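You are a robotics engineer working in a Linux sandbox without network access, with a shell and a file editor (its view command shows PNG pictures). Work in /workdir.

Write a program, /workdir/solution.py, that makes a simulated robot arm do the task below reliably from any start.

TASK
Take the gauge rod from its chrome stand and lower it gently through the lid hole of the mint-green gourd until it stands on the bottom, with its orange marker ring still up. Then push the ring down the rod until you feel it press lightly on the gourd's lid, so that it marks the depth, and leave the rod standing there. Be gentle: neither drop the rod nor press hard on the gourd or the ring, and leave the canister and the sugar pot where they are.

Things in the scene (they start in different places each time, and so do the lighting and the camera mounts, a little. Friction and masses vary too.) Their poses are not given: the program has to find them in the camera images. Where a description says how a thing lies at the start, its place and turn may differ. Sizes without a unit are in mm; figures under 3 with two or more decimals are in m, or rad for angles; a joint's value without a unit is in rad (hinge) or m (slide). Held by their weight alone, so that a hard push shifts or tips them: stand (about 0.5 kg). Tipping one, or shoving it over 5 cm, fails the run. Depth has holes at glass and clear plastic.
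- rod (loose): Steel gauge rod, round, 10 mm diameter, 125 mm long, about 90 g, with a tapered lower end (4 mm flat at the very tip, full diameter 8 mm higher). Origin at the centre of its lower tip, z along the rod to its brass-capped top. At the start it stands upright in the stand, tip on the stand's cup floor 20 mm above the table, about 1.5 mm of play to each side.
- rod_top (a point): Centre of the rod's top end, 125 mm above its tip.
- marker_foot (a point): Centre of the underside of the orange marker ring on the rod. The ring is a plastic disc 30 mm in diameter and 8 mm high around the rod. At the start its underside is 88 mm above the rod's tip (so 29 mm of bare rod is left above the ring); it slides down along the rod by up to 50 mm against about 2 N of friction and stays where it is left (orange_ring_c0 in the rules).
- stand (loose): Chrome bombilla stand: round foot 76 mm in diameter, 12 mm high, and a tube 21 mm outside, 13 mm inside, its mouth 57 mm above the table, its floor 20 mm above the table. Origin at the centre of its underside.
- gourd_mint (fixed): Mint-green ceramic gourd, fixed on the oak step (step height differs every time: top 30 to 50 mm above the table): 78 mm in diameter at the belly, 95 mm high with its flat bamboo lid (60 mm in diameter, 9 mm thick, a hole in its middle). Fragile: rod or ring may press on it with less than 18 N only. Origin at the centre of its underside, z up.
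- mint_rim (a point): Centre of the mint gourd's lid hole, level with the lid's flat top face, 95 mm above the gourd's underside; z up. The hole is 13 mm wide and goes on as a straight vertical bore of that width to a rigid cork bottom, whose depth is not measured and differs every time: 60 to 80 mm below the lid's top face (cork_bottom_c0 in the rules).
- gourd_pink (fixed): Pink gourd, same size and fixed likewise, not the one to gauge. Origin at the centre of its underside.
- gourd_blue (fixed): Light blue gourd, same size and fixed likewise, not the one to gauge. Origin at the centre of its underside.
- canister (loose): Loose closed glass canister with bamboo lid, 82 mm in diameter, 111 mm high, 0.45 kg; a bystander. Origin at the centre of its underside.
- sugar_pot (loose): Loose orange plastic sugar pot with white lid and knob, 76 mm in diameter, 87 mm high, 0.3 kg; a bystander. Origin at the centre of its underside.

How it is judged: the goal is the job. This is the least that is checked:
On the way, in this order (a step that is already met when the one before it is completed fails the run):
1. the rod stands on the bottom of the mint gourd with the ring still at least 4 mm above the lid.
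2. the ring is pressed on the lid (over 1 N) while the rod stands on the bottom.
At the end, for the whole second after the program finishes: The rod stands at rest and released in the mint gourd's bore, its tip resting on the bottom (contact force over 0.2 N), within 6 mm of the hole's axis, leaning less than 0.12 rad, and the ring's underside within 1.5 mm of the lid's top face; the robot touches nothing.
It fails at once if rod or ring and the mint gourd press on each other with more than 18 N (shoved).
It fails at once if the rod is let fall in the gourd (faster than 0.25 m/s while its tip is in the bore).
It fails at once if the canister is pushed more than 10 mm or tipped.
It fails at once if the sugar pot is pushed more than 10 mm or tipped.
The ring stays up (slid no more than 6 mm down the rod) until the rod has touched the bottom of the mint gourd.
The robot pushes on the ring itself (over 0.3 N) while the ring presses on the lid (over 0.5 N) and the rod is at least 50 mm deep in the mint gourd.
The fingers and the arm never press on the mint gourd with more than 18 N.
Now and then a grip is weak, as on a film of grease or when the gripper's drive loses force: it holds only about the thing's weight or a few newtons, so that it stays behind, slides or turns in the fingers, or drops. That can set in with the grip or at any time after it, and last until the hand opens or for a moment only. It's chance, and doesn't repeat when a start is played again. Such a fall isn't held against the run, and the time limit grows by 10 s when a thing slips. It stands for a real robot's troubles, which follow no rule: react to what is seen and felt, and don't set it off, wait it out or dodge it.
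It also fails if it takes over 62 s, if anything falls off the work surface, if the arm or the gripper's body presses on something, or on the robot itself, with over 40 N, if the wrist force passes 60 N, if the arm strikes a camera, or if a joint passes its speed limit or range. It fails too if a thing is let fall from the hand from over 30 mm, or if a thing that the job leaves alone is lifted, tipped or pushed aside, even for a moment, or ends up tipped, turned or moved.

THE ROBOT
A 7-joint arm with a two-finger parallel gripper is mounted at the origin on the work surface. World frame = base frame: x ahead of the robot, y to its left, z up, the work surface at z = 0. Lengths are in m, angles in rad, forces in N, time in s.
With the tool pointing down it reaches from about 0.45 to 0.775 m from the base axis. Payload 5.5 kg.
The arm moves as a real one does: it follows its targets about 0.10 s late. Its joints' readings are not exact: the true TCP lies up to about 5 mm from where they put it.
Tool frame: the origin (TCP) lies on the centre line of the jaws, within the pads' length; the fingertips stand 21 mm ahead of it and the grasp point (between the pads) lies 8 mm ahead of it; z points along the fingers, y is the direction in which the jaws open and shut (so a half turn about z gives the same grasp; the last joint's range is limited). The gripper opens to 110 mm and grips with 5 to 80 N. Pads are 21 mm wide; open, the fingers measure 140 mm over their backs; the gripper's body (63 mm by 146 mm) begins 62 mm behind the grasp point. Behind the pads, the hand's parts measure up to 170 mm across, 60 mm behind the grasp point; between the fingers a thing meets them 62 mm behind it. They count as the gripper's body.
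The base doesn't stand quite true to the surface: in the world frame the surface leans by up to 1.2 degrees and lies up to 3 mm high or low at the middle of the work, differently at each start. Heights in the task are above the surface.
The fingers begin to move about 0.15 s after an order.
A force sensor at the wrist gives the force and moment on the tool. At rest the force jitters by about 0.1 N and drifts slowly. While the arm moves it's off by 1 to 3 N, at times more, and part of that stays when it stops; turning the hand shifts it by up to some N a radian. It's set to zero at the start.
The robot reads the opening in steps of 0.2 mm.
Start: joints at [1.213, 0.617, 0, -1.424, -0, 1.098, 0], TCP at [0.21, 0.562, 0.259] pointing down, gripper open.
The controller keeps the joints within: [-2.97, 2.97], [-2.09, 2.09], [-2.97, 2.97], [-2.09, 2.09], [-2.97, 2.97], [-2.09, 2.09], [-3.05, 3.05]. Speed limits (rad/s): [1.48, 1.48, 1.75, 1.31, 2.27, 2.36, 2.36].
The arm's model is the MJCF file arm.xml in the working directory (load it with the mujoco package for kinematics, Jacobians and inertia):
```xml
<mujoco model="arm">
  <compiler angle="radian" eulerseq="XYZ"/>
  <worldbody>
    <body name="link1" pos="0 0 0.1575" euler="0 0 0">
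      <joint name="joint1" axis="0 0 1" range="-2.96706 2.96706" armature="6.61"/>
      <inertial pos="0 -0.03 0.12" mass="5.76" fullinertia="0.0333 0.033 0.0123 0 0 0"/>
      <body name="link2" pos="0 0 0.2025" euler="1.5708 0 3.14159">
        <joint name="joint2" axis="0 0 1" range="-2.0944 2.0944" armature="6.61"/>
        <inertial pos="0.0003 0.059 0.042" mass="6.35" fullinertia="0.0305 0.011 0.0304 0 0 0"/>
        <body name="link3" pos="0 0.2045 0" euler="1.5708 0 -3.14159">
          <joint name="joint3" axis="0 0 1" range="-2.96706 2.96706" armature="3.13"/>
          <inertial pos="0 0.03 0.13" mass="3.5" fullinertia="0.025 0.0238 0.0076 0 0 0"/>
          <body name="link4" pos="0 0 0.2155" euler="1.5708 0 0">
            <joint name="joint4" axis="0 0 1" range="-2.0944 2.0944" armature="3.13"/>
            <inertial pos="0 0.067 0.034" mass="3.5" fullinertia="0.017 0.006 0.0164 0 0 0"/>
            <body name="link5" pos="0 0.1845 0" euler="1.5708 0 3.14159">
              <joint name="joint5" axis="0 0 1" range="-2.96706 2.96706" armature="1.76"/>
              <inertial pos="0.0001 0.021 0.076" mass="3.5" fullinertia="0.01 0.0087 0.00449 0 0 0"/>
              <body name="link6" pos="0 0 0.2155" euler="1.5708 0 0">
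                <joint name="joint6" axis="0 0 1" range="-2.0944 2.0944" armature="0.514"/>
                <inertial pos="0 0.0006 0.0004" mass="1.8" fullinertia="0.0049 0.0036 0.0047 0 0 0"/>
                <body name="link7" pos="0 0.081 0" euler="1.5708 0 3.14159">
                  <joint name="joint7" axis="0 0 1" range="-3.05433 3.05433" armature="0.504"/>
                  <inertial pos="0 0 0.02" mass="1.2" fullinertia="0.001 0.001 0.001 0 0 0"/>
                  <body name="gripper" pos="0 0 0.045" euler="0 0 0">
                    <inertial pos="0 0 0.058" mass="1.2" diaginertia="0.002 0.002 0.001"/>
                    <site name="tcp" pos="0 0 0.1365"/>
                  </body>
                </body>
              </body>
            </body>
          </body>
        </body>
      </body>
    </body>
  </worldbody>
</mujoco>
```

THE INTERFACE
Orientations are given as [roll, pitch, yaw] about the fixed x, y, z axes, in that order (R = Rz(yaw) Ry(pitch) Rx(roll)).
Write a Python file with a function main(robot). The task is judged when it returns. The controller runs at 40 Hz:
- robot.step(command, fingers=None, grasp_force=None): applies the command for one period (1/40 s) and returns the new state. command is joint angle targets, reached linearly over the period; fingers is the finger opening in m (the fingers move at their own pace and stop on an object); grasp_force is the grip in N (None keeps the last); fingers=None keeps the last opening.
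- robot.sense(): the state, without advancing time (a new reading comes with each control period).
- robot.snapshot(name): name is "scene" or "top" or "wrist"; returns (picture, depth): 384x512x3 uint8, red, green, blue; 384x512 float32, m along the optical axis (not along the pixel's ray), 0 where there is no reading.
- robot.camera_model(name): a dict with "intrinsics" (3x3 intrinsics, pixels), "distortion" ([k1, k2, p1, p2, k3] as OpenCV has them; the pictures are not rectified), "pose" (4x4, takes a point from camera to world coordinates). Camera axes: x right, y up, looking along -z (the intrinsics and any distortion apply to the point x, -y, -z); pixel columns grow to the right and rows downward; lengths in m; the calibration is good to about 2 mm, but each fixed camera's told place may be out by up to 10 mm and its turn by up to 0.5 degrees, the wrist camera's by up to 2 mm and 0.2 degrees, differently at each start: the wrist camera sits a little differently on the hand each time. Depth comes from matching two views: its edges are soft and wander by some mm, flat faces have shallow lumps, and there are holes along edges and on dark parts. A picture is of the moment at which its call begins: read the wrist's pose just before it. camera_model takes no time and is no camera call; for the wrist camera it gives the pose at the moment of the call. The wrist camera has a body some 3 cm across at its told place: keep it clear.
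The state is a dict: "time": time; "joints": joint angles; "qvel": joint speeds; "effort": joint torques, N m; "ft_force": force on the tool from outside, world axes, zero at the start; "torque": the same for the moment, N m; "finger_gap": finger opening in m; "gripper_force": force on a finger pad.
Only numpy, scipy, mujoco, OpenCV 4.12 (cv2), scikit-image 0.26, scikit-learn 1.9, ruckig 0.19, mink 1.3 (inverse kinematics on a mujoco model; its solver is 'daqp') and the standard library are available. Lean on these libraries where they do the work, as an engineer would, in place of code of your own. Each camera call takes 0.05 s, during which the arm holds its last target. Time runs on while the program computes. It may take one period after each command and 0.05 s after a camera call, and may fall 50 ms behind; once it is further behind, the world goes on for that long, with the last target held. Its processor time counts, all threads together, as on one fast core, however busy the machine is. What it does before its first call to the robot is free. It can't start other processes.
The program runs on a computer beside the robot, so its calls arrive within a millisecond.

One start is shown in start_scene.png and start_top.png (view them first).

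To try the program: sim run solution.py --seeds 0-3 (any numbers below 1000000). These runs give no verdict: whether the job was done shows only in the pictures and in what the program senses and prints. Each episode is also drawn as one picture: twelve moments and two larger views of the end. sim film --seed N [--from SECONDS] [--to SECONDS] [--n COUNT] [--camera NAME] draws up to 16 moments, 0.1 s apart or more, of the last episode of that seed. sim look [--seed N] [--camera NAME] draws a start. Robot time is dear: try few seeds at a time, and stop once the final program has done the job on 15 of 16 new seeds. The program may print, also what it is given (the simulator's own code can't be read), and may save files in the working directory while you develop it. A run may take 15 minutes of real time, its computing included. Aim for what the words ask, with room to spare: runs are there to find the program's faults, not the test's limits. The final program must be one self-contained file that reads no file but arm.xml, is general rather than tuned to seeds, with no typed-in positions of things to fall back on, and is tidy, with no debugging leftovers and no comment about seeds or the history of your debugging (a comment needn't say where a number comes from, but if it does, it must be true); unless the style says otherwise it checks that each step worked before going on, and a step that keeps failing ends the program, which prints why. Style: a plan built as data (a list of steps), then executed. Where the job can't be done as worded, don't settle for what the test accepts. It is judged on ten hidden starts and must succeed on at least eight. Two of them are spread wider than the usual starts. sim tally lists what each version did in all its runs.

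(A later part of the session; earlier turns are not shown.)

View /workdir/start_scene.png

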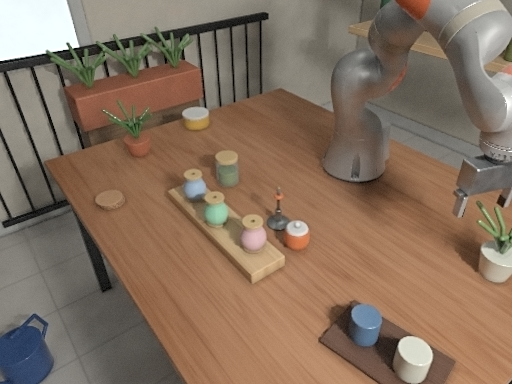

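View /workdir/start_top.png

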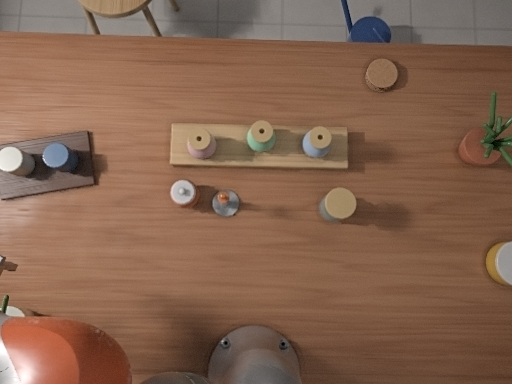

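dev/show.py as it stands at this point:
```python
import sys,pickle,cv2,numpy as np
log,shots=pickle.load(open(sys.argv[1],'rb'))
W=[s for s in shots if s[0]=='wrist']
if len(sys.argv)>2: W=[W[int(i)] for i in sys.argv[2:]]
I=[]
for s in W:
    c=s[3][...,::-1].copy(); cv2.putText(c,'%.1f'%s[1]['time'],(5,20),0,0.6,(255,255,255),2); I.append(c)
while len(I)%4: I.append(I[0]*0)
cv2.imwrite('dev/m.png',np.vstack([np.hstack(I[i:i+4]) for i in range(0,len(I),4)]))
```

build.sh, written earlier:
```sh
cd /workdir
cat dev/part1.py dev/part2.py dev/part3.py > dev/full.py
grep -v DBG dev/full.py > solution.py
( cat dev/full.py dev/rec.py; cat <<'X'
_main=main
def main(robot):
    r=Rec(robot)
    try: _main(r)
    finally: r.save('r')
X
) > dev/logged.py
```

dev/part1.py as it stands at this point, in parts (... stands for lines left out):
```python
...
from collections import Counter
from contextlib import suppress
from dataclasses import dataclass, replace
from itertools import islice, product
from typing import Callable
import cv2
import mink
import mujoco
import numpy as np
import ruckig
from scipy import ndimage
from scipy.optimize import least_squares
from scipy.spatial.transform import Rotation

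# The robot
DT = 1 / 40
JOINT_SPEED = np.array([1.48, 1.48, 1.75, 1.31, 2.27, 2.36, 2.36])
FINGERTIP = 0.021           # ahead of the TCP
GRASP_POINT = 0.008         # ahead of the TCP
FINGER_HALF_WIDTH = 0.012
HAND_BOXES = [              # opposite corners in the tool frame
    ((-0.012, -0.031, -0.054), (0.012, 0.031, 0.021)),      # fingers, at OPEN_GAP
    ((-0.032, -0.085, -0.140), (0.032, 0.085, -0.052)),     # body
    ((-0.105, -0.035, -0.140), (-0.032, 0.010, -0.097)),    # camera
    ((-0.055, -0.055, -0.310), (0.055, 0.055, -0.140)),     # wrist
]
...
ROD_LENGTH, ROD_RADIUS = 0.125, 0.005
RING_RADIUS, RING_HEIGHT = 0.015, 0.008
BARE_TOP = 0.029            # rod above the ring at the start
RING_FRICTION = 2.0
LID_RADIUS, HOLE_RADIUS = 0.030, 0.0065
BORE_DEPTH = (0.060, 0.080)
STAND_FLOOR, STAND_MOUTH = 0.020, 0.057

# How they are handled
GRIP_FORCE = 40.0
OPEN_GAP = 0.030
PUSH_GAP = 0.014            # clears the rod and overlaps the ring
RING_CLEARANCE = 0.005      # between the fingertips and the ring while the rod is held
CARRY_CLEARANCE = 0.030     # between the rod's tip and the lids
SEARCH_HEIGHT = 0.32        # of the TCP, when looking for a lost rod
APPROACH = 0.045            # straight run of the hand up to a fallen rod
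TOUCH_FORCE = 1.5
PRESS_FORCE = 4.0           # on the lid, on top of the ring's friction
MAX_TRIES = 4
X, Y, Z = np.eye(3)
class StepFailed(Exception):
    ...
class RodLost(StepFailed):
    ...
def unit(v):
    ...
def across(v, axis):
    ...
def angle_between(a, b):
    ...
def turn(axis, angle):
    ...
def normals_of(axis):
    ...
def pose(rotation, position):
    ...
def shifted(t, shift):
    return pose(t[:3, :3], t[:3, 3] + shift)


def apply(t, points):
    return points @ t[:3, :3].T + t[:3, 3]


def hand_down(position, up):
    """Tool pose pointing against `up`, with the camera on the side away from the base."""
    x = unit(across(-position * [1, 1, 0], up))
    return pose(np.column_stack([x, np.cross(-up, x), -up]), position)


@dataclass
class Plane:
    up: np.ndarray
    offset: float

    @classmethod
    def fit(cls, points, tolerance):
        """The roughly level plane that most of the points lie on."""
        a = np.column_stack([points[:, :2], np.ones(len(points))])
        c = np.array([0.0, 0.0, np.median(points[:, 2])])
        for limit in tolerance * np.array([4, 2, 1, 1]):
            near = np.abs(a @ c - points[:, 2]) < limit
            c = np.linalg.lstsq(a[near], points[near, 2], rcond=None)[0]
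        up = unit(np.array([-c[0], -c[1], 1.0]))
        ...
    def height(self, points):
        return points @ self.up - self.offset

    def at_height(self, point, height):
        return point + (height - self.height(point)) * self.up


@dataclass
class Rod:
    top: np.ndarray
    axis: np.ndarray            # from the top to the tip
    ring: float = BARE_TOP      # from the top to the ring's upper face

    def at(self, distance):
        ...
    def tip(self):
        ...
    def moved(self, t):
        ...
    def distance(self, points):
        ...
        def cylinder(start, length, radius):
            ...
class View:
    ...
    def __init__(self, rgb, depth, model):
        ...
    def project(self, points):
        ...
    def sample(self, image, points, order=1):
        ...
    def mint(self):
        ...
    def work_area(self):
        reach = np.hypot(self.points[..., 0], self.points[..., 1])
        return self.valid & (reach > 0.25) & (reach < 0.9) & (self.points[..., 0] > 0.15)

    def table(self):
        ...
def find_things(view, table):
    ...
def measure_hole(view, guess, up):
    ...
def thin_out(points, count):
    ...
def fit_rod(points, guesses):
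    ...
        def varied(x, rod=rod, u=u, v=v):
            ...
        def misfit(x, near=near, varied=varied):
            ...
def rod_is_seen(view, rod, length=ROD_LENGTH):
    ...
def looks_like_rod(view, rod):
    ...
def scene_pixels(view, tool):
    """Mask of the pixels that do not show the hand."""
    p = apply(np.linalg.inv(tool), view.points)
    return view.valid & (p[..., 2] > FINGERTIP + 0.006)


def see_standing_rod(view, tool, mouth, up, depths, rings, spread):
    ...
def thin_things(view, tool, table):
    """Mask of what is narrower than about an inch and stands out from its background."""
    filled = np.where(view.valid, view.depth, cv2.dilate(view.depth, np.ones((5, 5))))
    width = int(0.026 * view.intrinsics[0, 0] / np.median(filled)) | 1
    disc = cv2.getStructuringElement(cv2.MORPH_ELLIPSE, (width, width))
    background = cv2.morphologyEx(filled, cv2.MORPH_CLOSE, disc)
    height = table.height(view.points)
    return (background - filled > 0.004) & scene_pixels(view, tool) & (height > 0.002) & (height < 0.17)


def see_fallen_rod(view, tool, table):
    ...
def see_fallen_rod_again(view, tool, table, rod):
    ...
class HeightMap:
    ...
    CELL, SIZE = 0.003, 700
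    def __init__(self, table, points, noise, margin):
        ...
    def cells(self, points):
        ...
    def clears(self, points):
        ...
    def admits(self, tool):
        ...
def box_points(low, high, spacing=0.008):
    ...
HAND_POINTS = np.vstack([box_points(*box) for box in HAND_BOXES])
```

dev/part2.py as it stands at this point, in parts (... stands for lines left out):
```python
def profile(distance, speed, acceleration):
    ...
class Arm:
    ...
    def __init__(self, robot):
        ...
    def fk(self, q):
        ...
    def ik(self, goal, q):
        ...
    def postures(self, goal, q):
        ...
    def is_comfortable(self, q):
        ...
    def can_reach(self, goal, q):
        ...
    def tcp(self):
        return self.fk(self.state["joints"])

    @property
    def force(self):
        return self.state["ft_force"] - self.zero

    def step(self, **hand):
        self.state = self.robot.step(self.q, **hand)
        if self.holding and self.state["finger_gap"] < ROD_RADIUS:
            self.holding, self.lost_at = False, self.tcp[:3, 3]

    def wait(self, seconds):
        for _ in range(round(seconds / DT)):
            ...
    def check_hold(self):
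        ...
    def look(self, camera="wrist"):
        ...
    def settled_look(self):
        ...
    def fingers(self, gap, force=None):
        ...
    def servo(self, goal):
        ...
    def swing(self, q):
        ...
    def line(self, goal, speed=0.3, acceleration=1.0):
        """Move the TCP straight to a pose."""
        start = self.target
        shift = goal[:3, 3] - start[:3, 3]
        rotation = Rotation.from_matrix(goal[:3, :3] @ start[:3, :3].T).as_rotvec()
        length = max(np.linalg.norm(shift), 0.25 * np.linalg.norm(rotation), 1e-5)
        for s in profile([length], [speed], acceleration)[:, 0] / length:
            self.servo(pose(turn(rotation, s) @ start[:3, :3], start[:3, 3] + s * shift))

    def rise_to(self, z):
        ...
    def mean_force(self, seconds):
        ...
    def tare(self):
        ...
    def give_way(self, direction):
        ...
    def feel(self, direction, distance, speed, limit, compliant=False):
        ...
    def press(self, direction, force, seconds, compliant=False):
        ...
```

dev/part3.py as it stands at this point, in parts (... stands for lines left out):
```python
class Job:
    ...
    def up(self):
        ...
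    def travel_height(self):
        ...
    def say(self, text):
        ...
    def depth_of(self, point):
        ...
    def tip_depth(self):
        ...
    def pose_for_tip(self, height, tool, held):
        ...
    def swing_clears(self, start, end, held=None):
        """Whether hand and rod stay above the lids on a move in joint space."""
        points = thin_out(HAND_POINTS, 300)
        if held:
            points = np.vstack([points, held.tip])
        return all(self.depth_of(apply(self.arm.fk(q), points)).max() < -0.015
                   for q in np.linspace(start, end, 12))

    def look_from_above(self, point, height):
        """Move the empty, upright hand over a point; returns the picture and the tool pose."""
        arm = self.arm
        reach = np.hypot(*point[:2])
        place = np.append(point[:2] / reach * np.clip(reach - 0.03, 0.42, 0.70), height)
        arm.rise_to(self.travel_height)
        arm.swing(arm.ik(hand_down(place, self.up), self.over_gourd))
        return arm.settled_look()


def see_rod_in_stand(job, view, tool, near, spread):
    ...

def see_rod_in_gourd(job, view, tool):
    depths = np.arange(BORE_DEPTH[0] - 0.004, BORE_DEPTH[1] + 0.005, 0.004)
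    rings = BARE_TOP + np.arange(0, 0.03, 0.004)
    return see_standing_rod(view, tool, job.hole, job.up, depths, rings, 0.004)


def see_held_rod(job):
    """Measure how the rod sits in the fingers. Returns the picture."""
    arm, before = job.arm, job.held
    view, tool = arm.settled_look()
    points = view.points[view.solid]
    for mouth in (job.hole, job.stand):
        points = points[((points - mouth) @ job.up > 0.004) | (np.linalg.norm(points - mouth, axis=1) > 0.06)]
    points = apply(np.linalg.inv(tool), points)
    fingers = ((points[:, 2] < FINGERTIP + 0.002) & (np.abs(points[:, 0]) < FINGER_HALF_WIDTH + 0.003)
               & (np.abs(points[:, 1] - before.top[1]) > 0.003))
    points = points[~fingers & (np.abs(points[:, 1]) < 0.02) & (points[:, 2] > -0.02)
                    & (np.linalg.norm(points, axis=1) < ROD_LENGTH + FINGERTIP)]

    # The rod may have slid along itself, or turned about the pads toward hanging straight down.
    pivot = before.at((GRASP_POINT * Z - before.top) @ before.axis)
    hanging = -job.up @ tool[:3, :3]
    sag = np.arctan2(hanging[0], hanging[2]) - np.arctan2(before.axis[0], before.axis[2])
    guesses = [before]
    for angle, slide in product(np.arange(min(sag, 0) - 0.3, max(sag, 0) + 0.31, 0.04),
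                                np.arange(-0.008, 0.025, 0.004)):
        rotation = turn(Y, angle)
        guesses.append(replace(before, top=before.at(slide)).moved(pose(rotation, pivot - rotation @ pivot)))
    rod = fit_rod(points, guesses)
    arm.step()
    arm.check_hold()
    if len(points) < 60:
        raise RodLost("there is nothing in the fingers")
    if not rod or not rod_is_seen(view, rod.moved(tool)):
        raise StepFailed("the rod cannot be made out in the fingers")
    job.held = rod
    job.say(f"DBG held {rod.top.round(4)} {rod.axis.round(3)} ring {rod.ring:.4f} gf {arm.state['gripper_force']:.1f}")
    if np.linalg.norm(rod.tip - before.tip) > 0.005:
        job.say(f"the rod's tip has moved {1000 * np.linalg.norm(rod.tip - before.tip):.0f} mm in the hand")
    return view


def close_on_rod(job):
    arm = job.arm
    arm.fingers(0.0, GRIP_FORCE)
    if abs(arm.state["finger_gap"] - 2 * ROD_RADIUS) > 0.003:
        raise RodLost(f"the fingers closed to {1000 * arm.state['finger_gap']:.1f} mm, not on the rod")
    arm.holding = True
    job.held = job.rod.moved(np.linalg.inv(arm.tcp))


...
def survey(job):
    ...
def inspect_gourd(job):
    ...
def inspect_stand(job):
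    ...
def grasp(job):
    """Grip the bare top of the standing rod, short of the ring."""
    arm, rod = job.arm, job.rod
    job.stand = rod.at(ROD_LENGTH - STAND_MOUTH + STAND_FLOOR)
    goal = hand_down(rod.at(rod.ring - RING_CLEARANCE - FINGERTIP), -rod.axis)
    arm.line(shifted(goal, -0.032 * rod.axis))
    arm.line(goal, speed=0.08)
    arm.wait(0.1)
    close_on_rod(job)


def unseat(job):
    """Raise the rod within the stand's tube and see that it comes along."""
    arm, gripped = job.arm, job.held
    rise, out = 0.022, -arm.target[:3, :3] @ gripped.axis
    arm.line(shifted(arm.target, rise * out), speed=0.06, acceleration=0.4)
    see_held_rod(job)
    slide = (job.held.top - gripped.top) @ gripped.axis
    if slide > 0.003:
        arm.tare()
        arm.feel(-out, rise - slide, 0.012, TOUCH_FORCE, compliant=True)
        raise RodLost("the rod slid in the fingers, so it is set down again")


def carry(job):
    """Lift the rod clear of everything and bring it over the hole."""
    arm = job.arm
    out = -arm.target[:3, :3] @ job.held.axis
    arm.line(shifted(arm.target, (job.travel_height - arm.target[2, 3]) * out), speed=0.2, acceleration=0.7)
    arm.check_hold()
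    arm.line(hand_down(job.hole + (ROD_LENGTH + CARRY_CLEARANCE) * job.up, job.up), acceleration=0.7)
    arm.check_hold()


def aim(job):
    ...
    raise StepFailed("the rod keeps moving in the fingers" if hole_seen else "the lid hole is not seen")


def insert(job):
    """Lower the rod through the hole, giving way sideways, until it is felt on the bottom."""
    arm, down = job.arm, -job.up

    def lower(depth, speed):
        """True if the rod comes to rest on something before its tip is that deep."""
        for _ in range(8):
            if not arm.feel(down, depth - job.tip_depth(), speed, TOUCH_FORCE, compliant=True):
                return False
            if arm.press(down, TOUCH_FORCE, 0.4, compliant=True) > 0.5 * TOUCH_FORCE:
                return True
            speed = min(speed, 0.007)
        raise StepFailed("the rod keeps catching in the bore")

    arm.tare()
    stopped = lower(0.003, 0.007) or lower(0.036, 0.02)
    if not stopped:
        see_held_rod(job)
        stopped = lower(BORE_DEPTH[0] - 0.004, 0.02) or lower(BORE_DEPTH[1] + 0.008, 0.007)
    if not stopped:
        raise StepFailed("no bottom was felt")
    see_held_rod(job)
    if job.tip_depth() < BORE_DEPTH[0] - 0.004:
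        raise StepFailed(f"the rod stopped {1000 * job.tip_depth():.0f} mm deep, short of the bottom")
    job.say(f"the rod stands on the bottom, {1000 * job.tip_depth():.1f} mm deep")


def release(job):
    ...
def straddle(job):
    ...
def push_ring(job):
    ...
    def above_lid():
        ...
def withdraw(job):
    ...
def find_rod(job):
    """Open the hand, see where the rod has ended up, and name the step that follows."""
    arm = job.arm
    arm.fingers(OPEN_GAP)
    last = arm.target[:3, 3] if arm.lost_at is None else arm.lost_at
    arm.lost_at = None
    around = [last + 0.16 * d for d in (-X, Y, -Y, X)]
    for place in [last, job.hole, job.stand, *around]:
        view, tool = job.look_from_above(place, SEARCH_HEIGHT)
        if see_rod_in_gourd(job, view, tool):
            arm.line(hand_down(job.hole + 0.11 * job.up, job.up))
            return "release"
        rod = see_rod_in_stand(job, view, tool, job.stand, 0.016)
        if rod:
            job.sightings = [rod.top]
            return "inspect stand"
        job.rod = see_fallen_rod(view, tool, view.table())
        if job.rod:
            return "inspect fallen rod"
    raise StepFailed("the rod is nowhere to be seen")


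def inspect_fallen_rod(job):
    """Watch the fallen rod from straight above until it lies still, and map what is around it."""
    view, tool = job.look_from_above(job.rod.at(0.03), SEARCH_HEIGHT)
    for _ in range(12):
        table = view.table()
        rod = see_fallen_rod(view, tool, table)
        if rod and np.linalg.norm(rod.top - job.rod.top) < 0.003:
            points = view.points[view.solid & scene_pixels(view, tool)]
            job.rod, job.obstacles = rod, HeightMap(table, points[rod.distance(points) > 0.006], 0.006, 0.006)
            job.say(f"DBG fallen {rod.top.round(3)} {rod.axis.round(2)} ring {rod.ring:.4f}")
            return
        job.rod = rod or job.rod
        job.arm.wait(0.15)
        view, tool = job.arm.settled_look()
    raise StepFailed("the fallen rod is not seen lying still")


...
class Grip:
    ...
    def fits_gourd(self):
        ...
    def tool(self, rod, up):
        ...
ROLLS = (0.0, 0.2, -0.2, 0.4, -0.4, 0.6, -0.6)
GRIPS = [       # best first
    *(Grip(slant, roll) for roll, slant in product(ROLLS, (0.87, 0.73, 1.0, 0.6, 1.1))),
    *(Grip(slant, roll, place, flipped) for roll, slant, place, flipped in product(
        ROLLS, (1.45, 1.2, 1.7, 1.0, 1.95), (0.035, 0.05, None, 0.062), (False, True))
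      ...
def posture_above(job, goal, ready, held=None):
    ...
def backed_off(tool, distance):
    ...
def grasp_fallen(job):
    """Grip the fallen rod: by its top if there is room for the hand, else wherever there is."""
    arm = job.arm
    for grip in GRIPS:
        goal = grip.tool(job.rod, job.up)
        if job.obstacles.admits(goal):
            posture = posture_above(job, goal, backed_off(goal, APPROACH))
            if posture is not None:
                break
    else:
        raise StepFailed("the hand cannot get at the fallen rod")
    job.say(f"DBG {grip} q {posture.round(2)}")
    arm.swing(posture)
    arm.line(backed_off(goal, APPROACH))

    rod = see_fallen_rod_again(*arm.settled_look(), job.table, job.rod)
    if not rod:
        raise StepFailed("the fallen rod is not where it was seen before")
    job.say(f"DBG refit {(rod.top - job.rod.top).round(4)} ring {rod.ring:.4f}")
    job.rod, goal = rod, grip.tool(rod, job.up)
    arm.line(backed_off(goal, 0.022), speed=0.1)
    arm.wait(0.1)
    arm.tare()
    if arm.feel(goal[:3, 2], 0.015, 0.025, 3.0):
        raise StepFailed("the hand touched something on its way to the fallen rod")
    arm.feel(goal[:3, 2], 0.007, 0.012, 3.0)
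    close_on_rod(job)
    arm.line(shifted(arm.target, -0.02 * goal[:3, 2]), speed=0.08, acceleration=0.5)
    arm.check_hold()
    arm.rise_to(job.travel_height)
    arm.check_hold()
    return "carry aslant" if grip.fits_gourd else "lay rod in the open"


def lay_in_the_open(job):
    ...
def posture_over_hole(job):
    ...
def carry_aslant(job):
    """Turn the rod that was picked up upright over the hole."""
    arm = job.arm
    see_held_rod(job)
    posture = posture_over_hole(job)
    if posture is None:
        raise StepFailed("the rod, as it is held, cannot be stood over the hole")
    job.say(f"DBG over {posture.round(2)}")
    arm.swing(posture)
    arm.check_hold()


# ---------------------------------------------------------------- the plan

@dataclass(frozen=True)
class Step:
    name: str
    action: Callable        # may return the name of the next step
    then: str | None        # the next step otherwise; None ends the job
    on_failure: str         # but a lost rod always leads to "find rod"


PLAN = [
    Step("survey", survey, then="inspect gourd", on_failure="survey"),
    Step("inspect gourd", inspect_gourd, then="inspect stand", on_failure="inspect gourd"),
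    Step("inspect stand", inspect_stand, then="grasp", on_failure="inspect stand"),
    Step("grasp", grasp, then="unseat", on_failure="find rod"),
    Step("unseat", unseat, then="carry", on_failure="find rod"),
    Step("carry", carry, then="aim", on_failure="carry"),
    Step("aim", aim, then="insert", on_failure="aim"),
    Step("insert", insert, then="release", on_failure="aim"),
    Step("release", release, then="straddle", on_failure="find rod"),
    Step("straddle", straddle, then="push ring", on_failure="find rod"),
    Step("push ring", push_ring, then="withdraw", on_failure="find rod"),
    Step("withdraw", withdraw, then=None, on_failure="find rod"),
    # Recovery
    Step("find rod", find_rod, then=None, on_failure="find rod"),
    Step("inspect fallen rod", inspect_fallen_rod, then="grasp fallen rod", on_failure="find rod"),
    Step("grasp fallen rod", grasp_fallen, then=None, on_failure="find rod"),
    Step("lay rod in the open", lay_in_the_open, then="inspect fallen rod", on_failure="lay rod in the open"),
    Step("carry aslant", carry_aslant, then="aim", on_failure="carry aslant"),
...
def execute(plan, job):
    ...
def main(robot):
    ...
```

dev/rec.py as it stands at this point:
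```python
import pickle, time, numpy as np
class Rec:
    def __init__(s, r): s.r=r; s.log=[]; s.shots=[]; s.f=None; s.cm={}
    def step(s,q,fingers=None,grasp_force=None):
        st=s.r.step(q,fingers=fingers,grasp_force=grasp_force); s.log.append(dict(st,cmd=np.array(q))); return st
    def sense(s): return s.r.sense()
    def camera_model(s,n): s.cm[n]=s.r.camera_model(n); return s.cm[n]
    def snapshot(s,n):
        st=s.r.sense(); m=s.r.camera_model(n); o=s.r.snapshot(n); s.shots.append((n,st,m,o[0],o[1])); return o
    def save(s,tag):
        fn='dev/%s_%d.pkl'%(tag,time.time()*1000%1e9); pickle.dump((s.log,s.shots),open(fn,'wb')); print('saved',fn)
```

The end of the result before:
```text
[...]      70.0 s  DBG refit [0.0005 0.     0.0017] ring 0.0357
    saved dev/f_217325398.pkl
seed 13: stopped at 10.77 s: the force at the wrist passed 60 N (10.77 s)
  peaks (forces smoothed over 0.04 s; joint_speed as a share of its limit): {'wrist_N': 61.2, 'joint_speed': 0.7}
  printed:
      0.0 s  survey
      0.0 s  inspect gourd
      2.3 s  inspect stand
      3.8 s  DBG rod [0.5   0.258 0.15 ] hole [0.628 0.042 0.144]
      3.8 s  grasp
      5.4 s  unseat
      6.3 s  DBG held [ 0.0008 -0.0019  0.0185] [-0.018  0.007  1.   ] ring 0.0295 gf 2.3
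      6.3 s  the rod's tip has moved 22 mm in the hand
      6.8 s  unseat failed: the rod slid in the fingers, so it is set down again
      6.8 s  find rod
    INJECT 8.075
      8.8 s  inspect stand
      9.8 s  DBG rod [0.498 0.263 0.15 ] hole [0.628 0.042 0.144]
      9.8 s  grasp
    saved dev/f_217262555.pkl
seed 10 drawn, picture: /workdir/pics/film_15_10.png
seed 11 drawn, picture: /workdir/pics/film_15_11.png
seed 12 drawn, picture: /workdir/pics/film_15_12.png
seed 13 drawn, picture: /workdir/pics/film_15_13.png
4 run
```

```bash
cd /workdir; python dev/plot.py dev/f_217262555.pkl 4 8; cat > dev/c.py <<'E'
import sys,time; sys.path.insert(0,'dev')
from full import *
import pickle,glob
np.set_printoptions(precision=4,suppress=True,linewidth=220)
class R:
    def sense(s): return {'joints':np.array([0,.617,0,-1.424,0,1.098,0]),'time':0}
V=lambda s:View(s[3],s[4],s[2]); a=Arm(R())
log,_=pickle.load(open('dev/f_217262555.pkl','rb'))
print([(round(l['time'],3),round(l['gripper_force'],1),round(l['finger_gap']*1e3,1)) for l in log if 5<l['time']<6.9])
log,shots=pickle.load(open('dev/f_217325398.pkl','rb'))
print([round(s[1]['time'],1) for s in shots])
s=[s for s in shots if s[1]['time']<26.7][-1]; v=V(s); tool=a.fk(s[1]['joints']); tb=v.table(); rod=see_fallen_rod(v,tool,tb)
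p=v.points[v.solid&scene_pixels(v,tool)]; hm=HeightMap(tb,p[rod.distance(p)>0.006],0.006,0.006)
for g in GRIPS[:5]:
    P=apply(g.tool(rod,tb.up),HAND_POINTS); c=tb.height(P)-hm.grid[hm.cells(P)]; i=c.argmin(); print(g,c[i],HAND_POINTS[i],hm.grid[hm.cells(P)][i],tb.height(P).min())
E
python dev/c.py; ls -la dev/*.pkl; python dev/show.py dev/f_217325398.pkl 3 4 5 6 7 8 9 10
```

View /workdir/pics/film_15_10.png

View /workdir/dev/m.png

```text
[(5.025, 0.0, 30.0), (5.05, 0.0, 30.0), (5.075, 0.0, 30.0), (5.1, 0.0, 30.0), (5.125, 0.0, 30.0), (5.15, 0.0, 30.0), (5.175, 0.0, 30.0), (5.2, 0.0, 30.0), (5.225, 0.0, 30.0), (5.25, 0.0, 30.0), (5.275, 0.0, 26.9), (5.3, 0.0, 20.9), (5.325, 1.0, 13.3), (5.35, 40.1, 9.0), (5.375, 40.0, 9.0), (5.4, 40.0, 9.0), (5.425, 40.0, 9.0), (5.45, 40.0, 9.0), (5.475, 40.0, 9.0), (5.5, 40.0, 9.0), (5.525, 40.0, 9.0), (5.55, 22.4, 9.3), (5.575, 9.4, 9.5), (5.6, 4.1, 9.8), (5.625, 2.8, 9.8), (5.65, 2.4, 9.8), (5.675, 2.3, 9.8), (5.7, 2.3, 9.8), (5.725, 2.3, 9.8), (5.75, 2.3, 9.8), (5.775, 2.3, 9.8), (5.8, 2.3, 9.8), (5.825, 2.3, 9.8), (5.85, 2.3, 9.8), (5.875, 2.3, 9.8), (5.9, 2.3, 9.8), (5.925, 2.3, 9.8), (5.95, 2.3, 9.5), (5.975, 2.3, 9.5), (6.0, 2.3, 9.5), (6.025, 2.3, 9.5), (6.05, 2.3, 9.3), (6.075, 2.3, 9.3), (6.1, 2.3, 9.3), (6.125, 2.3, 9.3), (6.15, 2.3, 9.3), (6.175, 2.3, 9.3), (6.2, 2.3, 9.3), (6.225, 2.3, 9.3), (6.25, 2.3, 9.3), (6.325, 2.3, 9.3), (6.35, 2.3, 9.3), (6.375, 2.3, 9.3), (6.4, 2.3, 9.3), (6.425, 2.3, 9.3), (6.45, 2.3, 9.3), (6.475, 2.3, 9.3), (6.5, 2.3, 9.3), (6.525, 2.3, 9.3), (6.55, 2.3, 9.3), (6.575, 2.3, 9.3), (6.6, 2.3, 9.3), (6.625, 2.3, 9.3), (6.65, 2.3, 9.3), (6.675, 2.3, 9.3), (6.7, 2.3, 9.3), (6.725, 2.3, 9.3), (6.75, 2.3, 9.3), (6.775, 2.3, 9.3), (6.8, 2.3, 9.3), (6.825, 2.3, 9.3), (6.85, 2.3, 9.3), (6.875, 2.3, 9.3)]
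[0.0, 2.2, 3.6, 6.1, 9.9, 10.7, 13.8, 21.0, 26.3, 26.7, 29.3, 34.4, 40.0, 40.4, 43.0, 48.1, 53.7, 54.1, 56.7, 61.8, 67.4, 70.0]
Grip(slant=0.87, roll=0.0, below_ring=None, flipped=False) -0.07771671270036966 [ 0.032   0.0773 -0.074 ] 0.15180402921975086 0.005148769292664699
Grip(slant=0.73, roll=0.0, below_ring=None, flipped=False) -0.09983170099109093 [ 0.032   0.0773 -0.0593] 0.15180402921975086 0.004334438079377082
Grip(slant=1.0, roll=0.0, below_ring=None, flipped=False) -0.055247160430725265 [ 0.032   0.0773 -0.0887] 0.15180402921975086 0.0060920566366600695
Grip(slant=0.6, roll=0.0, below_ring=None, flipped=False) -0.10956610891345159 [ 0.032   0.0773 -0.0593] 0.15180402921975086 0.0037789875617245698
Grip(slant=1.1, roll=0.0, below_ring=None, flipped=False) -0.027644473942223344 [ 0.032   0.085  -0.1107] 0.15180402921975086 0.006930144314692844
-rw-r--r-- 1 agent agent 12686572 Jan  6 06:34 dev/f_217248561.pkl
-rw-r--r-- 1 agent agent  8472508 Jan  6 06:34 dev/f_217262555.pkl
-rw-r--r-- 1 agent agent 67108864 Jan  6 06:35 dev/f_217321422.pkl
-rw-r--r-- 1 agent agent 31716669 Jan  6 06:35 dev/f_217325398.pkl
-rw-r--r-- 1 agent agent  4130817 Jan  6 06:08 dev/p0_1799215734834.pkl
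-rw-r--r-- 1 agent agent 21285072 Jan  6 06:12 dev/p1_215965562.pkl
-rw-r--r-- 1 agent agent 21261024 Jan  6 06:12 dev/p1_215968126.pkl
-rw-r--r-- 1 agent agent 15700889 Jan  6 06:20 dev/r_216435687.pkl
-rw-r--r-- 1 agent agent 15688865 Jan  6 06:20 dev/r_216436666.pkl
-rw-r--r-- 1 agent agent 15703895 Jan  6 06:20 dev/r_216436930.pkl
-rw-r--r-- 1 agent agent 15683354 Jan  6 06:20 dev/r_216437937.pkl
```

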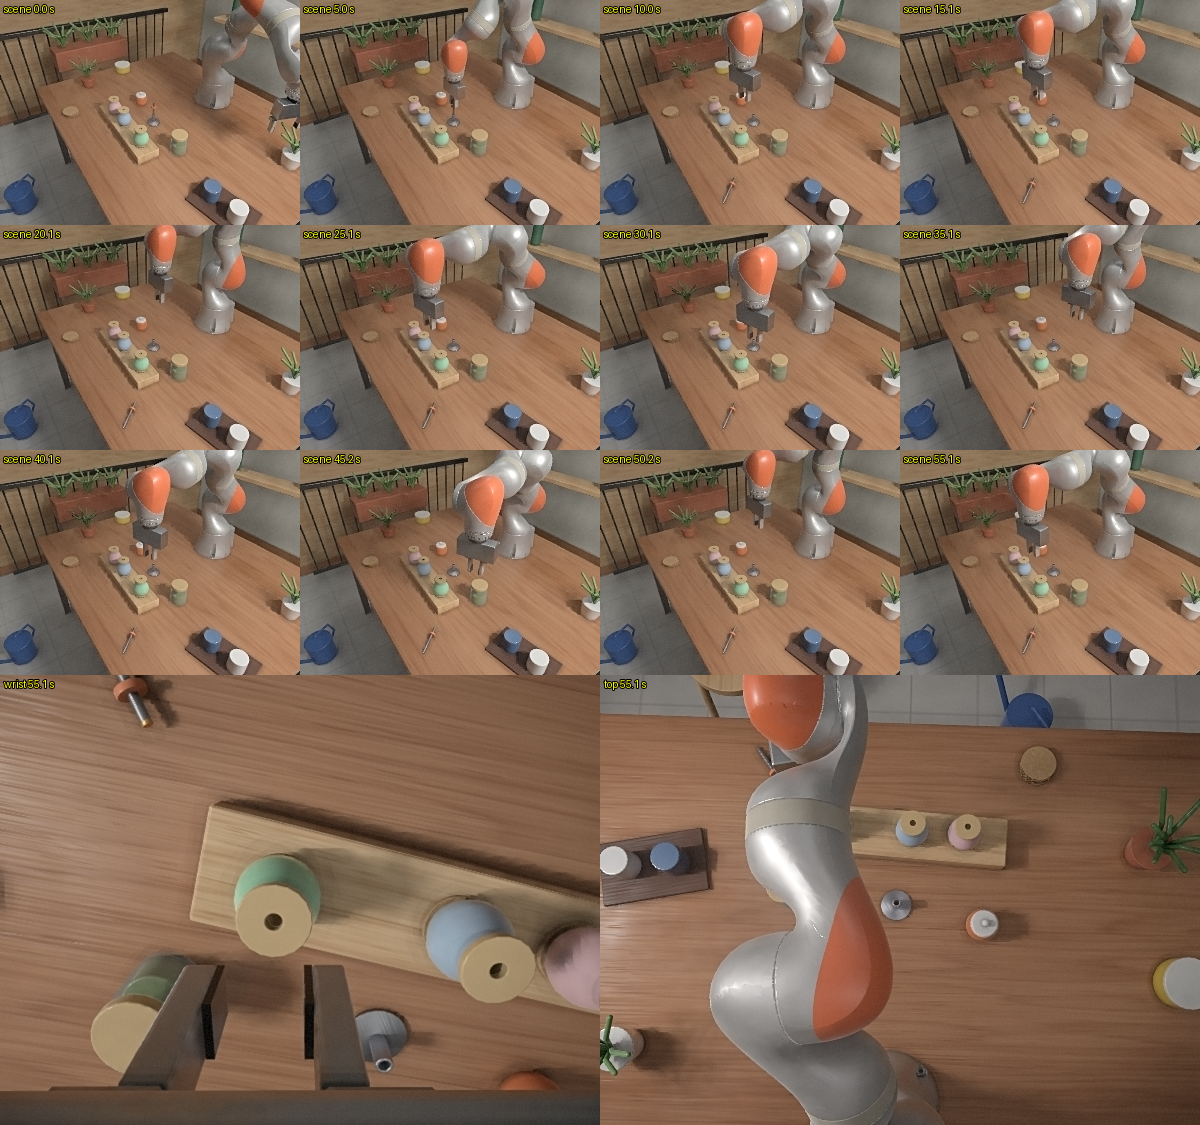

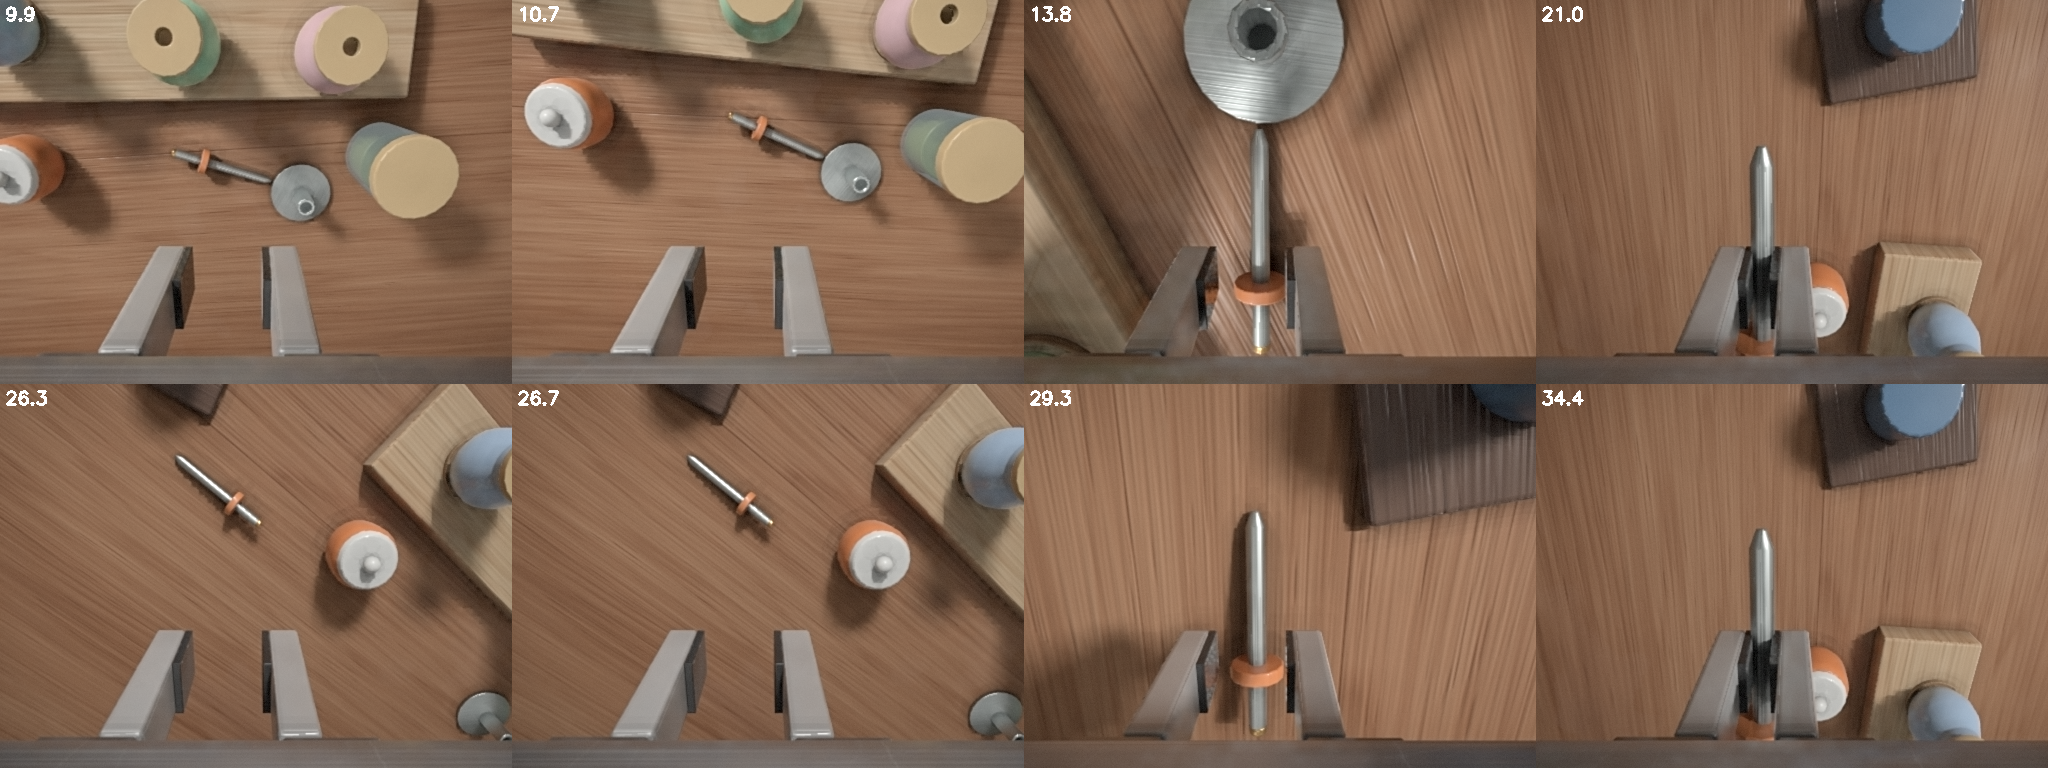

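```bash
cd /workdir; rm dev/f_217321422.pkl; python - <<'E'
def rep(s,a,b):
    assert s.count(a)==1,(s.count(a),a); return s.replace(a,b)
s=open('dev/part1.py').read()
a=s.index("def hand_down"); b=s.index("@dataclass\nclass Plane")
s=s[:a]+'''def hand_down(position, up):
    """Tool pose pointing against `up`, the camera on the side away from the base.

    Where the elbow could not fold or stretch far enough, the hand leans just enough.
    """
    x = unit(across(-position * [1, 1, 0], up))
    y = np.cross(-up, x)
    wrist = position + WRIST_TO_TCP * up - SHOULDER_HEIGHT * Z
    reach = np.hypot(*wrist[:2])
    nearest, farthest = np.sqrt(np.maximum(np.square(ELBOW_SPAN) - wrist[2] ** 2, 0))
    lean = np.arcsin(np.clip((np.clip(reach, nearest, farthest) - reach) / WRIST_TO_TCP, -0.8, 0.8))
    return pose(turn(y, lean) @ np.column_stack([x, y, -up]), position)


'''+s[b:]
s=rep(s,"FINGERTIP = 0.021 ","SHOULDER_HEIGHT, WRIST_TO_TCP = 0.36, 0.2625\nELBOW_SPAN = (0.442, 0.800)  # shoulder to wrist, clear of the elbow's limits\nFINGERTIP = 0.021 ")
s=rep(s,'''    p = apply(np.linalg.inv(tool), view.points)
    return view.valid & (p[..., 2] > FINGERTIP + 0.006)
''','''    hand = view.valid & ((view.points - tool[:3, 3]) @ tool[:3, 2] < FINGERTIP + 0.004)
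    return view.valid & ~ndimage.binary_dilation(hand, iterations=4)
''')
s=rep(s,"GRIP_FORCE = 40.0","GRIP_FORCE, MAX_GRIP_FORCE = 40.0, 80.0")
s=rep(s,"narrower than about an inch","narrower than the ring")
s=rep(s,"(reach < 0.9)","(reach < 0.95)")
open('dev/part1.py','w').write(s)

s=open('dev/part2.py').read()
s=rep(s,'''    def step(self, **hand):
''','''    @property
    def grip_is_weak(self):
        return self.state["gripper_force"] < GRIP_FORCE / 2

    def step(self, **hand):
        """One period. A fading grip is tightened, and the place of a loss is noted."""
        if self.holding and self.grip_is_weak:
            hand["grasp_force"] = MAX_GRIP_FORCE
''')
s=rep(s,'''        start = self.target
        shift =''','''        self.ik(goal, self.q)       # fails before the move, not during it
        start = self.target
        shift =''')
open('dev/part2.py','w').write(s)

s=open('dev/part3.py').read()
s=rep(s,"np.clip(reach - 0.03, 0.42, 0.70), height)","np.clip(reach - 0.03, 0.36, 0.82), SEARCH_HEIGHT)")
s=rep(s,"def look_from_above(self, point, height):","def look_from_above(self, point):")
s=s.replace("(place, SEARCH_HEIGHT)","(place)").replace("job.rod.at(0.03), SEARCH_HEIGHT)","job.rod.at(0.03))")
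s=rep(s,"""(-X, Y, -Y, X)]
    for place in [last, job.hole, job.stand, *around]:""","""(X, -X, Y, -Y)]
    for place in [last, *around, job.hole, job.stand]:""")
s=rep(s,"last + 0.16 * d","last + 0.18 * d")
s=rep(s,'''    arm.line(shifted(goal, -0.032 * rod.axis))
    arm.line(goal, speed=0.08)
''','''    goal = shifted(goal, -FINGER_HALF_WIDTH * abs(goal[:3, 0] @ rod.axis) * rod.axis)
    arm.line(shifted(goal, -0.032 * rod.axis))
    check_open(arm)
    arm.line(goal, speed=0.08)
''')
s=rep(s,"def close_on_rod(job):",'''def check_open(arm):
    if arm.state["finger_gap"] < OPEN_GAP - 0.003:
        raise StepFailed("the hand is not open")


def close_on_rod(job):''')
s=rep(s,"    arm.line(backed_off(goal, 0.022), speed=0.1)\n","    check_open(arm)\n    arm.line(backed_off(goal, 0.022), speed=0.1)\n")
s=rep(s,'''    if slide > 0.003:
        arm.tare()
        arm.feel(-out, rise - slide, 0.012, TOUCH_FORCE, compliant=True)
        raise RodLost("the rod slid in the fingers, so it is set down again")''','''    if slide > 0.003 or arm.grip_is_weak:
        arm.tare()
        arm.feel(-out, rise - slide, 0.012, TOUCH_FORCE, compliant=True)
        raise StepFailed("the grip is weak, so the rod is set down again")''')
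s=rep(s,'''    arm.line(hand_down(job.hole + (ROD_LENGTH + CARRY_CLEARANCE) * job.up, job.up), acceleration=0.7)
''','''    arm.line(job.pose_for_tip(CARRY_CLEARANCE, arm.fk(job.over_gourd)[:3, :3], job.held), acceleration=0.7)
''')
s=rep(s,'then="aim", on_failure="carry"),','then="aim", on_failure="carry aslant"),')
s=rep(s,"def lower(depth, speed):","def lower(depth, speed, force=TOUCH_FORCE):")
s=rep(s,"depth - job.tip_depth(), speed, TOUCH_FORCE, compliant","depth - job.tip_depth(), speed, force, compliant")
s=rep(s,"arm.press(down, TOUCH_FORCE, 0.4, compliant=True) > 0.5 * TOUCH_FORCE","arm.press(down, force, 0.4, compliant=True) > force - 0.75")
s=rep(s,'''    if not stopped:
        raise StepFailed("no bottom was felt")
    see_held_rod(job)
''','''    see_held_rod(job)
    if job.tip_depth() > ROD_LENGTH - job.held.ring - RING_HEIGHT - 0.002:
        job.say("the ring has slid down and met the lid early; easing the rod on through it")
        stopped = lower(BORE_DEPTH[1] + 0.008, 0.005, RING_FRICTION + 2 * TOUCH_FORCE)
    if not stopped:
        raise StepFailed("no bottom was felt")
''')
open('dev/part3.py','w').write(s)
s=open('dev/rec.py').read()
s=s.replace("(s.log,s.shots)","(s.log,s.shots[:36])"); open('dev/rec.py','w').write(s)
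s=open('dev/build.sh').read()
s=rep(s,"        if s.t0 is None and st","        if s.phase==0 and st['gripper_force']<20: s.t0=None\n        if s.t0 is None and st"); open('dev/build.sh','w').write(s)
E
sh dev/build.sh; python - <<'E'
import sys; sys.path.insert(0,'dev')
from full import *
class R:
    def sense(s): return {'joints':np.array([0,.617,0,-1.424,0,1.098,0]),'time':0}
a=Arm(R())
for r,z in [(.36,.145),(.40,.145),(.43,.145),(.5,.145),(.36,.21),(.36,.32),(.75,.3),(.78,.3),(.82,.32)]:
    T=hand_down(np.array([r,0,z]),Z); print(r,z,T[:3,2].round(2),a.ik(T,a.q).round(2))
E
echo "1.9 2.9 0.3" > dev/inject.txt; sim run dev/faulty.py --seeds 11-13
```

```text
0.36 0.145 [-0.3   0.   -0.95] [ 0.    0.53 -0.   -2.01  0.    0.92 -0.  ]
0.4 0.145 [-0.15  0.   -0.99] [ 0.    0.51 -0.   -2.    0.    0.78 -0.  ]
0.43 0.145 [-0.04  0.   -1.  ] [ 0.    0.5  -0.   -2.    0.    0.67 -0.  ]
0.5 0.145 [ 0.  0. -1.] [ 0.    0.6  -0.   -1.82 -0.    0.72  0.  ]
0.36 0.21 [-0.26  0.   -0.97] [ 0.    0.37 -0.   -2.01  0.    1.03 -0.  ]
0.36 0.32 [-0.08  0.   -1.  ] [ 0.    0.08 -0.   -2.01  0.    1.14 -0.  ]
0.75 0.3 [ 0.  0. -1.] [ 0.    0.99  0.   -0.65  0.    1.5   0.  ]
0.78 0.3 [ 0.02  0.   -1.  ] [ 0.    1.1   0.   -0.44  0.    1.58  0.  ]
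0.82 0.32 [ 0.2   0.   -0.98] [ 0.    1.07  0.   -0.46  0.    1.41  0.  ]
seed 11: ran (19.72 s, 0.23 s of it while the program computed)
  peaks (forces smoothed over 0.04 s; joint_speed as a share of its limit): {'wrist_N': 5.56, 'joint_speed': 0.7}
  printed:
      0.0 s  survey
      0.0 s  inspect gourd
      2.5 s  inspect stand
      4.0 s  DBG rod [ 0.427 -0.009  0.143] hole [ 0.601 -0.161  0.139]
      4.0 s  grasp
      5.6 s  unseat
      6.5 s  DBG held [-0.0004 -0.001  -0.0025] [-0.086 -0.005  0.996] ring 0.0293 gf 40.0
      6.5 s  carry
    INJECT 7.7
      8.9 s  carry failed: the rod slipped out of the fingers
      8.9 s  find rod
     10.8 s  inspect fallen rod
     11.6 s  DBG fallen [ 0.414 -0.089  0.018] [ 0.97 -0.19 -0.12] ring 0.0361
     11.6 s  grasp fallen rod
     11.6 s  grasp fallen rod failed: the hand cannot get at the fallen rod
     11.6 s  find rod
     12.6 s  inspect fallen rod
     13.7 s  DBG fallen [ 0.412 -0.089  0.018] [ 0.97 -0.19 -0.12] ring 0.0375
     13.7 s  grasp fallen rod
     13.7 s  grasp fallen rod failed: the hand cannot get at the fallen rod
     13.7 s  find rod
     14.7 s  inspect fallen rod
     16.1 s  DBG fallen [ 0.413 -0.089  0.018] [ 0.97 -0.19 -0.12] ring 0.0366
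     16.1 s  grasp fallen rod
     16.1 s  grasp fallen rod failed: the hand cannot get at the fallen rod
     16.1 s  find rod
     17.2 s  inspect fallen rod
     18.3 s  DBG fallen [ 0.416 -0.09   0.018] [ 0.97 -0.19 -0.12] ring 0.0340
     18.3 s  grasp fallen rod
     18.3 s  grasp fallen rod failed: the hand cannot get at the fallen rod
     18.3 s  giving up: 'grasp fallen rod' failed 4 times
    saved dev/f_217516433.pkl
seed 12: ran (17.48 s, 0.08 s of it while the program computed)
  peaks (forces smoothed over 0.04 s; joint_speed as a share of its limit): {'wrist_N': 5.59, 'joint_speed': 0.7}
  printed:
      0.0 s  survey
      0.0 s  inspect gourd
      2.2 s  inspect stand
      3.6 s  DBG rod [ 0.43 -0.09  0.15] hole [0.609 0.024 0.135]
      3.6 s  grasp
      5.2 s  unseat
      6.2 s  DBG held [-0.0002 -0.0003 -0.0035] [-0.015 -0.003  1.   ] ring 0.0293 gf 40.0
      6.2 s  carry
    INJECT 7.575
      8.4 s  carry failed: the rod slipped out of the fingers
      8.4 s  find rod
     10.0 s  inspect fallen rod
     10.9 s  DBG fallen [ 0.536 -0.07   0.025] [-0.97  0.21 -0.15] ring 0.0345
     10.9 s  grasp fallen rod
     10.9 s  grasp fallen rod failed: the hand cannot get at the fallen rod
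     10.9 s  find rod
     11.9 s  inspect fallen rod
     12.6 s  DBG fallen [ 0.533 -0.07   0.025] [-0.97  0.21 -0.15] ring 0.0324
     12.6 s  grasp fallen rod
     12.6 s  grasp fallen rod failed: the hand cannot get at the fallen rod
     12.6 s  find rod
     13.6 s  inspect fallen rod
     14.3 s  DBG fallen [ 0.534 -0.07   0.024] [-0.97  0.21 -0.14] ring 0.0332
     14.3 s  grasp fallen rod
     14.3 s  grasp fallen rod failed: the hand cannot get at the fallen rod
     14.3 s  find rod
     15.3 s  inspect fallen rod
     16.1 s  DBG fallen [ 0.533 -0.07   0.025] [-0.97  0.21 -0.14] ring 0.0324
     16.1 s  grasp fallen rod
     16.1 s  grasp fallen rod failed: the hand cannot get at the fallen rod
     16.1 s  giving up: 'grasp fallen rod' failed 4 times
    saved dev/f_217508800.pkl
seed 13: stopped at 62.00 s: out of time (62.0 s, 0.2 s of it while the program computed)
  peaks (forces smoothed over 0.04 s; joint_speed as a share of its limit): {'wrist_N': 10.73, 'joint_speed': 0.7}
  printed:
      0.0 s  survey
      0.0 s  inspect gourd
      2.3 s  inspect stand
      3.8 s  DBG rod [0.5   0.258 0.15 ] hole [0.628 0.042 0.144]
      3.8 s  grasp
      5.4 s  unseat
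      6.3 s  DBG held [ 0.0001 -0.0013 -0.0037] [-0.009 -0.002  1.   ] ring 0.0295 gf 40.0
      6.3 s  carry
    INJECT 7.9
      8.8 s  carry failed: the rod slipped out of the fingers
      8.8 s  find rod
     10.3 s  inspect fallen rod
     11.9 s  DBG fallen [0.415 0.061 0.023] [ 0.42  0.9  -0.13] ring 0.0364
     11.9 s  grasp fallen rod
     11.9 s  DBG Grip(slant=1.45, roll=0.0, below_ring=0.035, flipped=False) q [ 0.39  0.29 -0.14 -1.81  0.05  1.06 -0.9 ]
     14.5 s  DBG refit [0.0027 0.0033 0.0013] ring 0.0344
     19.3 s  lay rod in the open
     19.3 s  DBG lay [ 0.48 -0.33  0.  ] 1.6 [-0.34  0.55 -0.29 -1.44  0.14  1.18 -1.64]
     21.0 s  DBG held [ 0.0687 -0.0014  0.0072] [-0.992 -0.004  0.122] ring 0.0344 gf 40.0
     24.1 s  inspect fallen rod
     27.9 s  DBG fallen [ 0.46  -0.356  0.021] [ 0.55  0.82 -0.14] ring 0.0314
     27.9 s  grasp fallen rod
     27.9 s  DBG Grip(slant=1.45, roll=0.0, below_ring=0.035, flipped=False) q [-0.34  0.56 -0.29 -1.44  0.15  1.18 -1.63]
     30.8 s  DBG refit [ 0.0021 -0.0005  0.0013] ring 0.0341
     35.7 s  lay rod in the open
     35.7 s  DBG lay [ 0.44 -0.37  0.  ] 1.6 [-0.41  0.56 -0.32 -1.44  0.17  1.18 -1.66]
     36.4 s  DBG held [ 0.0685 -0.0013  0.0072] [-0.992 -0.006  0.124] ring 0.0341 gf 40.0
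     39.5 s  inspect fallen rod
     42.9 s  DBG fallen [ 0.42  -0.403  0.021] [ 0.63  0.77 -0.14] ring 0.0345
     42.9 s  grasp fallen rod
     42.9 s  DBG Grip(slant=1.45, roll=0.0, below_ring=0.035, flipped=False) q [-0.42  0.56 -0.33 -1.44  0.17  1.18 -1.65]
     45.9 s  DBG refit [0.0039 0.0014 0.0011] ring 0.0344
     50.7 s  lay rod in the open
     50.7 s  DBG lay [ 0.4  -0.42  0.  ] 1.6 [-0.49  0.56 -0.36 -1.44  0.18  1.18 -1.67]
     51.4 s  DBG held [ 0.0687 -0.0017  0.0071] [-0.992 -0.001  0.124] ring 0.0344 gf 40.0
     54.5 s  inspect fallen rod
     57.9 s  DBG fallen [ 0.378 -0.441  0.022] [ 0.7   0.7  -0.14] ring 0.0328
     57.9 s  grasp fallen rod
     57.9 s  DBG Grip(slant=1.45, roll=0.0, below_ring=0.035, flipped=False) q [-0.49  0.56 -0.36 -1.44  0.18  1.18 -1.66]
     60.9 s  DBG refit [ 0.003  -0.0004  0.0011] ring 0.0344
    saved dev/f_217602326.pkl
seed 11 drawn, picture: /workdir/pics/film_18_11.png
seed 12 drawn, picture: /workdir/pics/film_18_12.png
seed 13 drawn, picture: /workdir/pics/film_18_13.png
3 run
```

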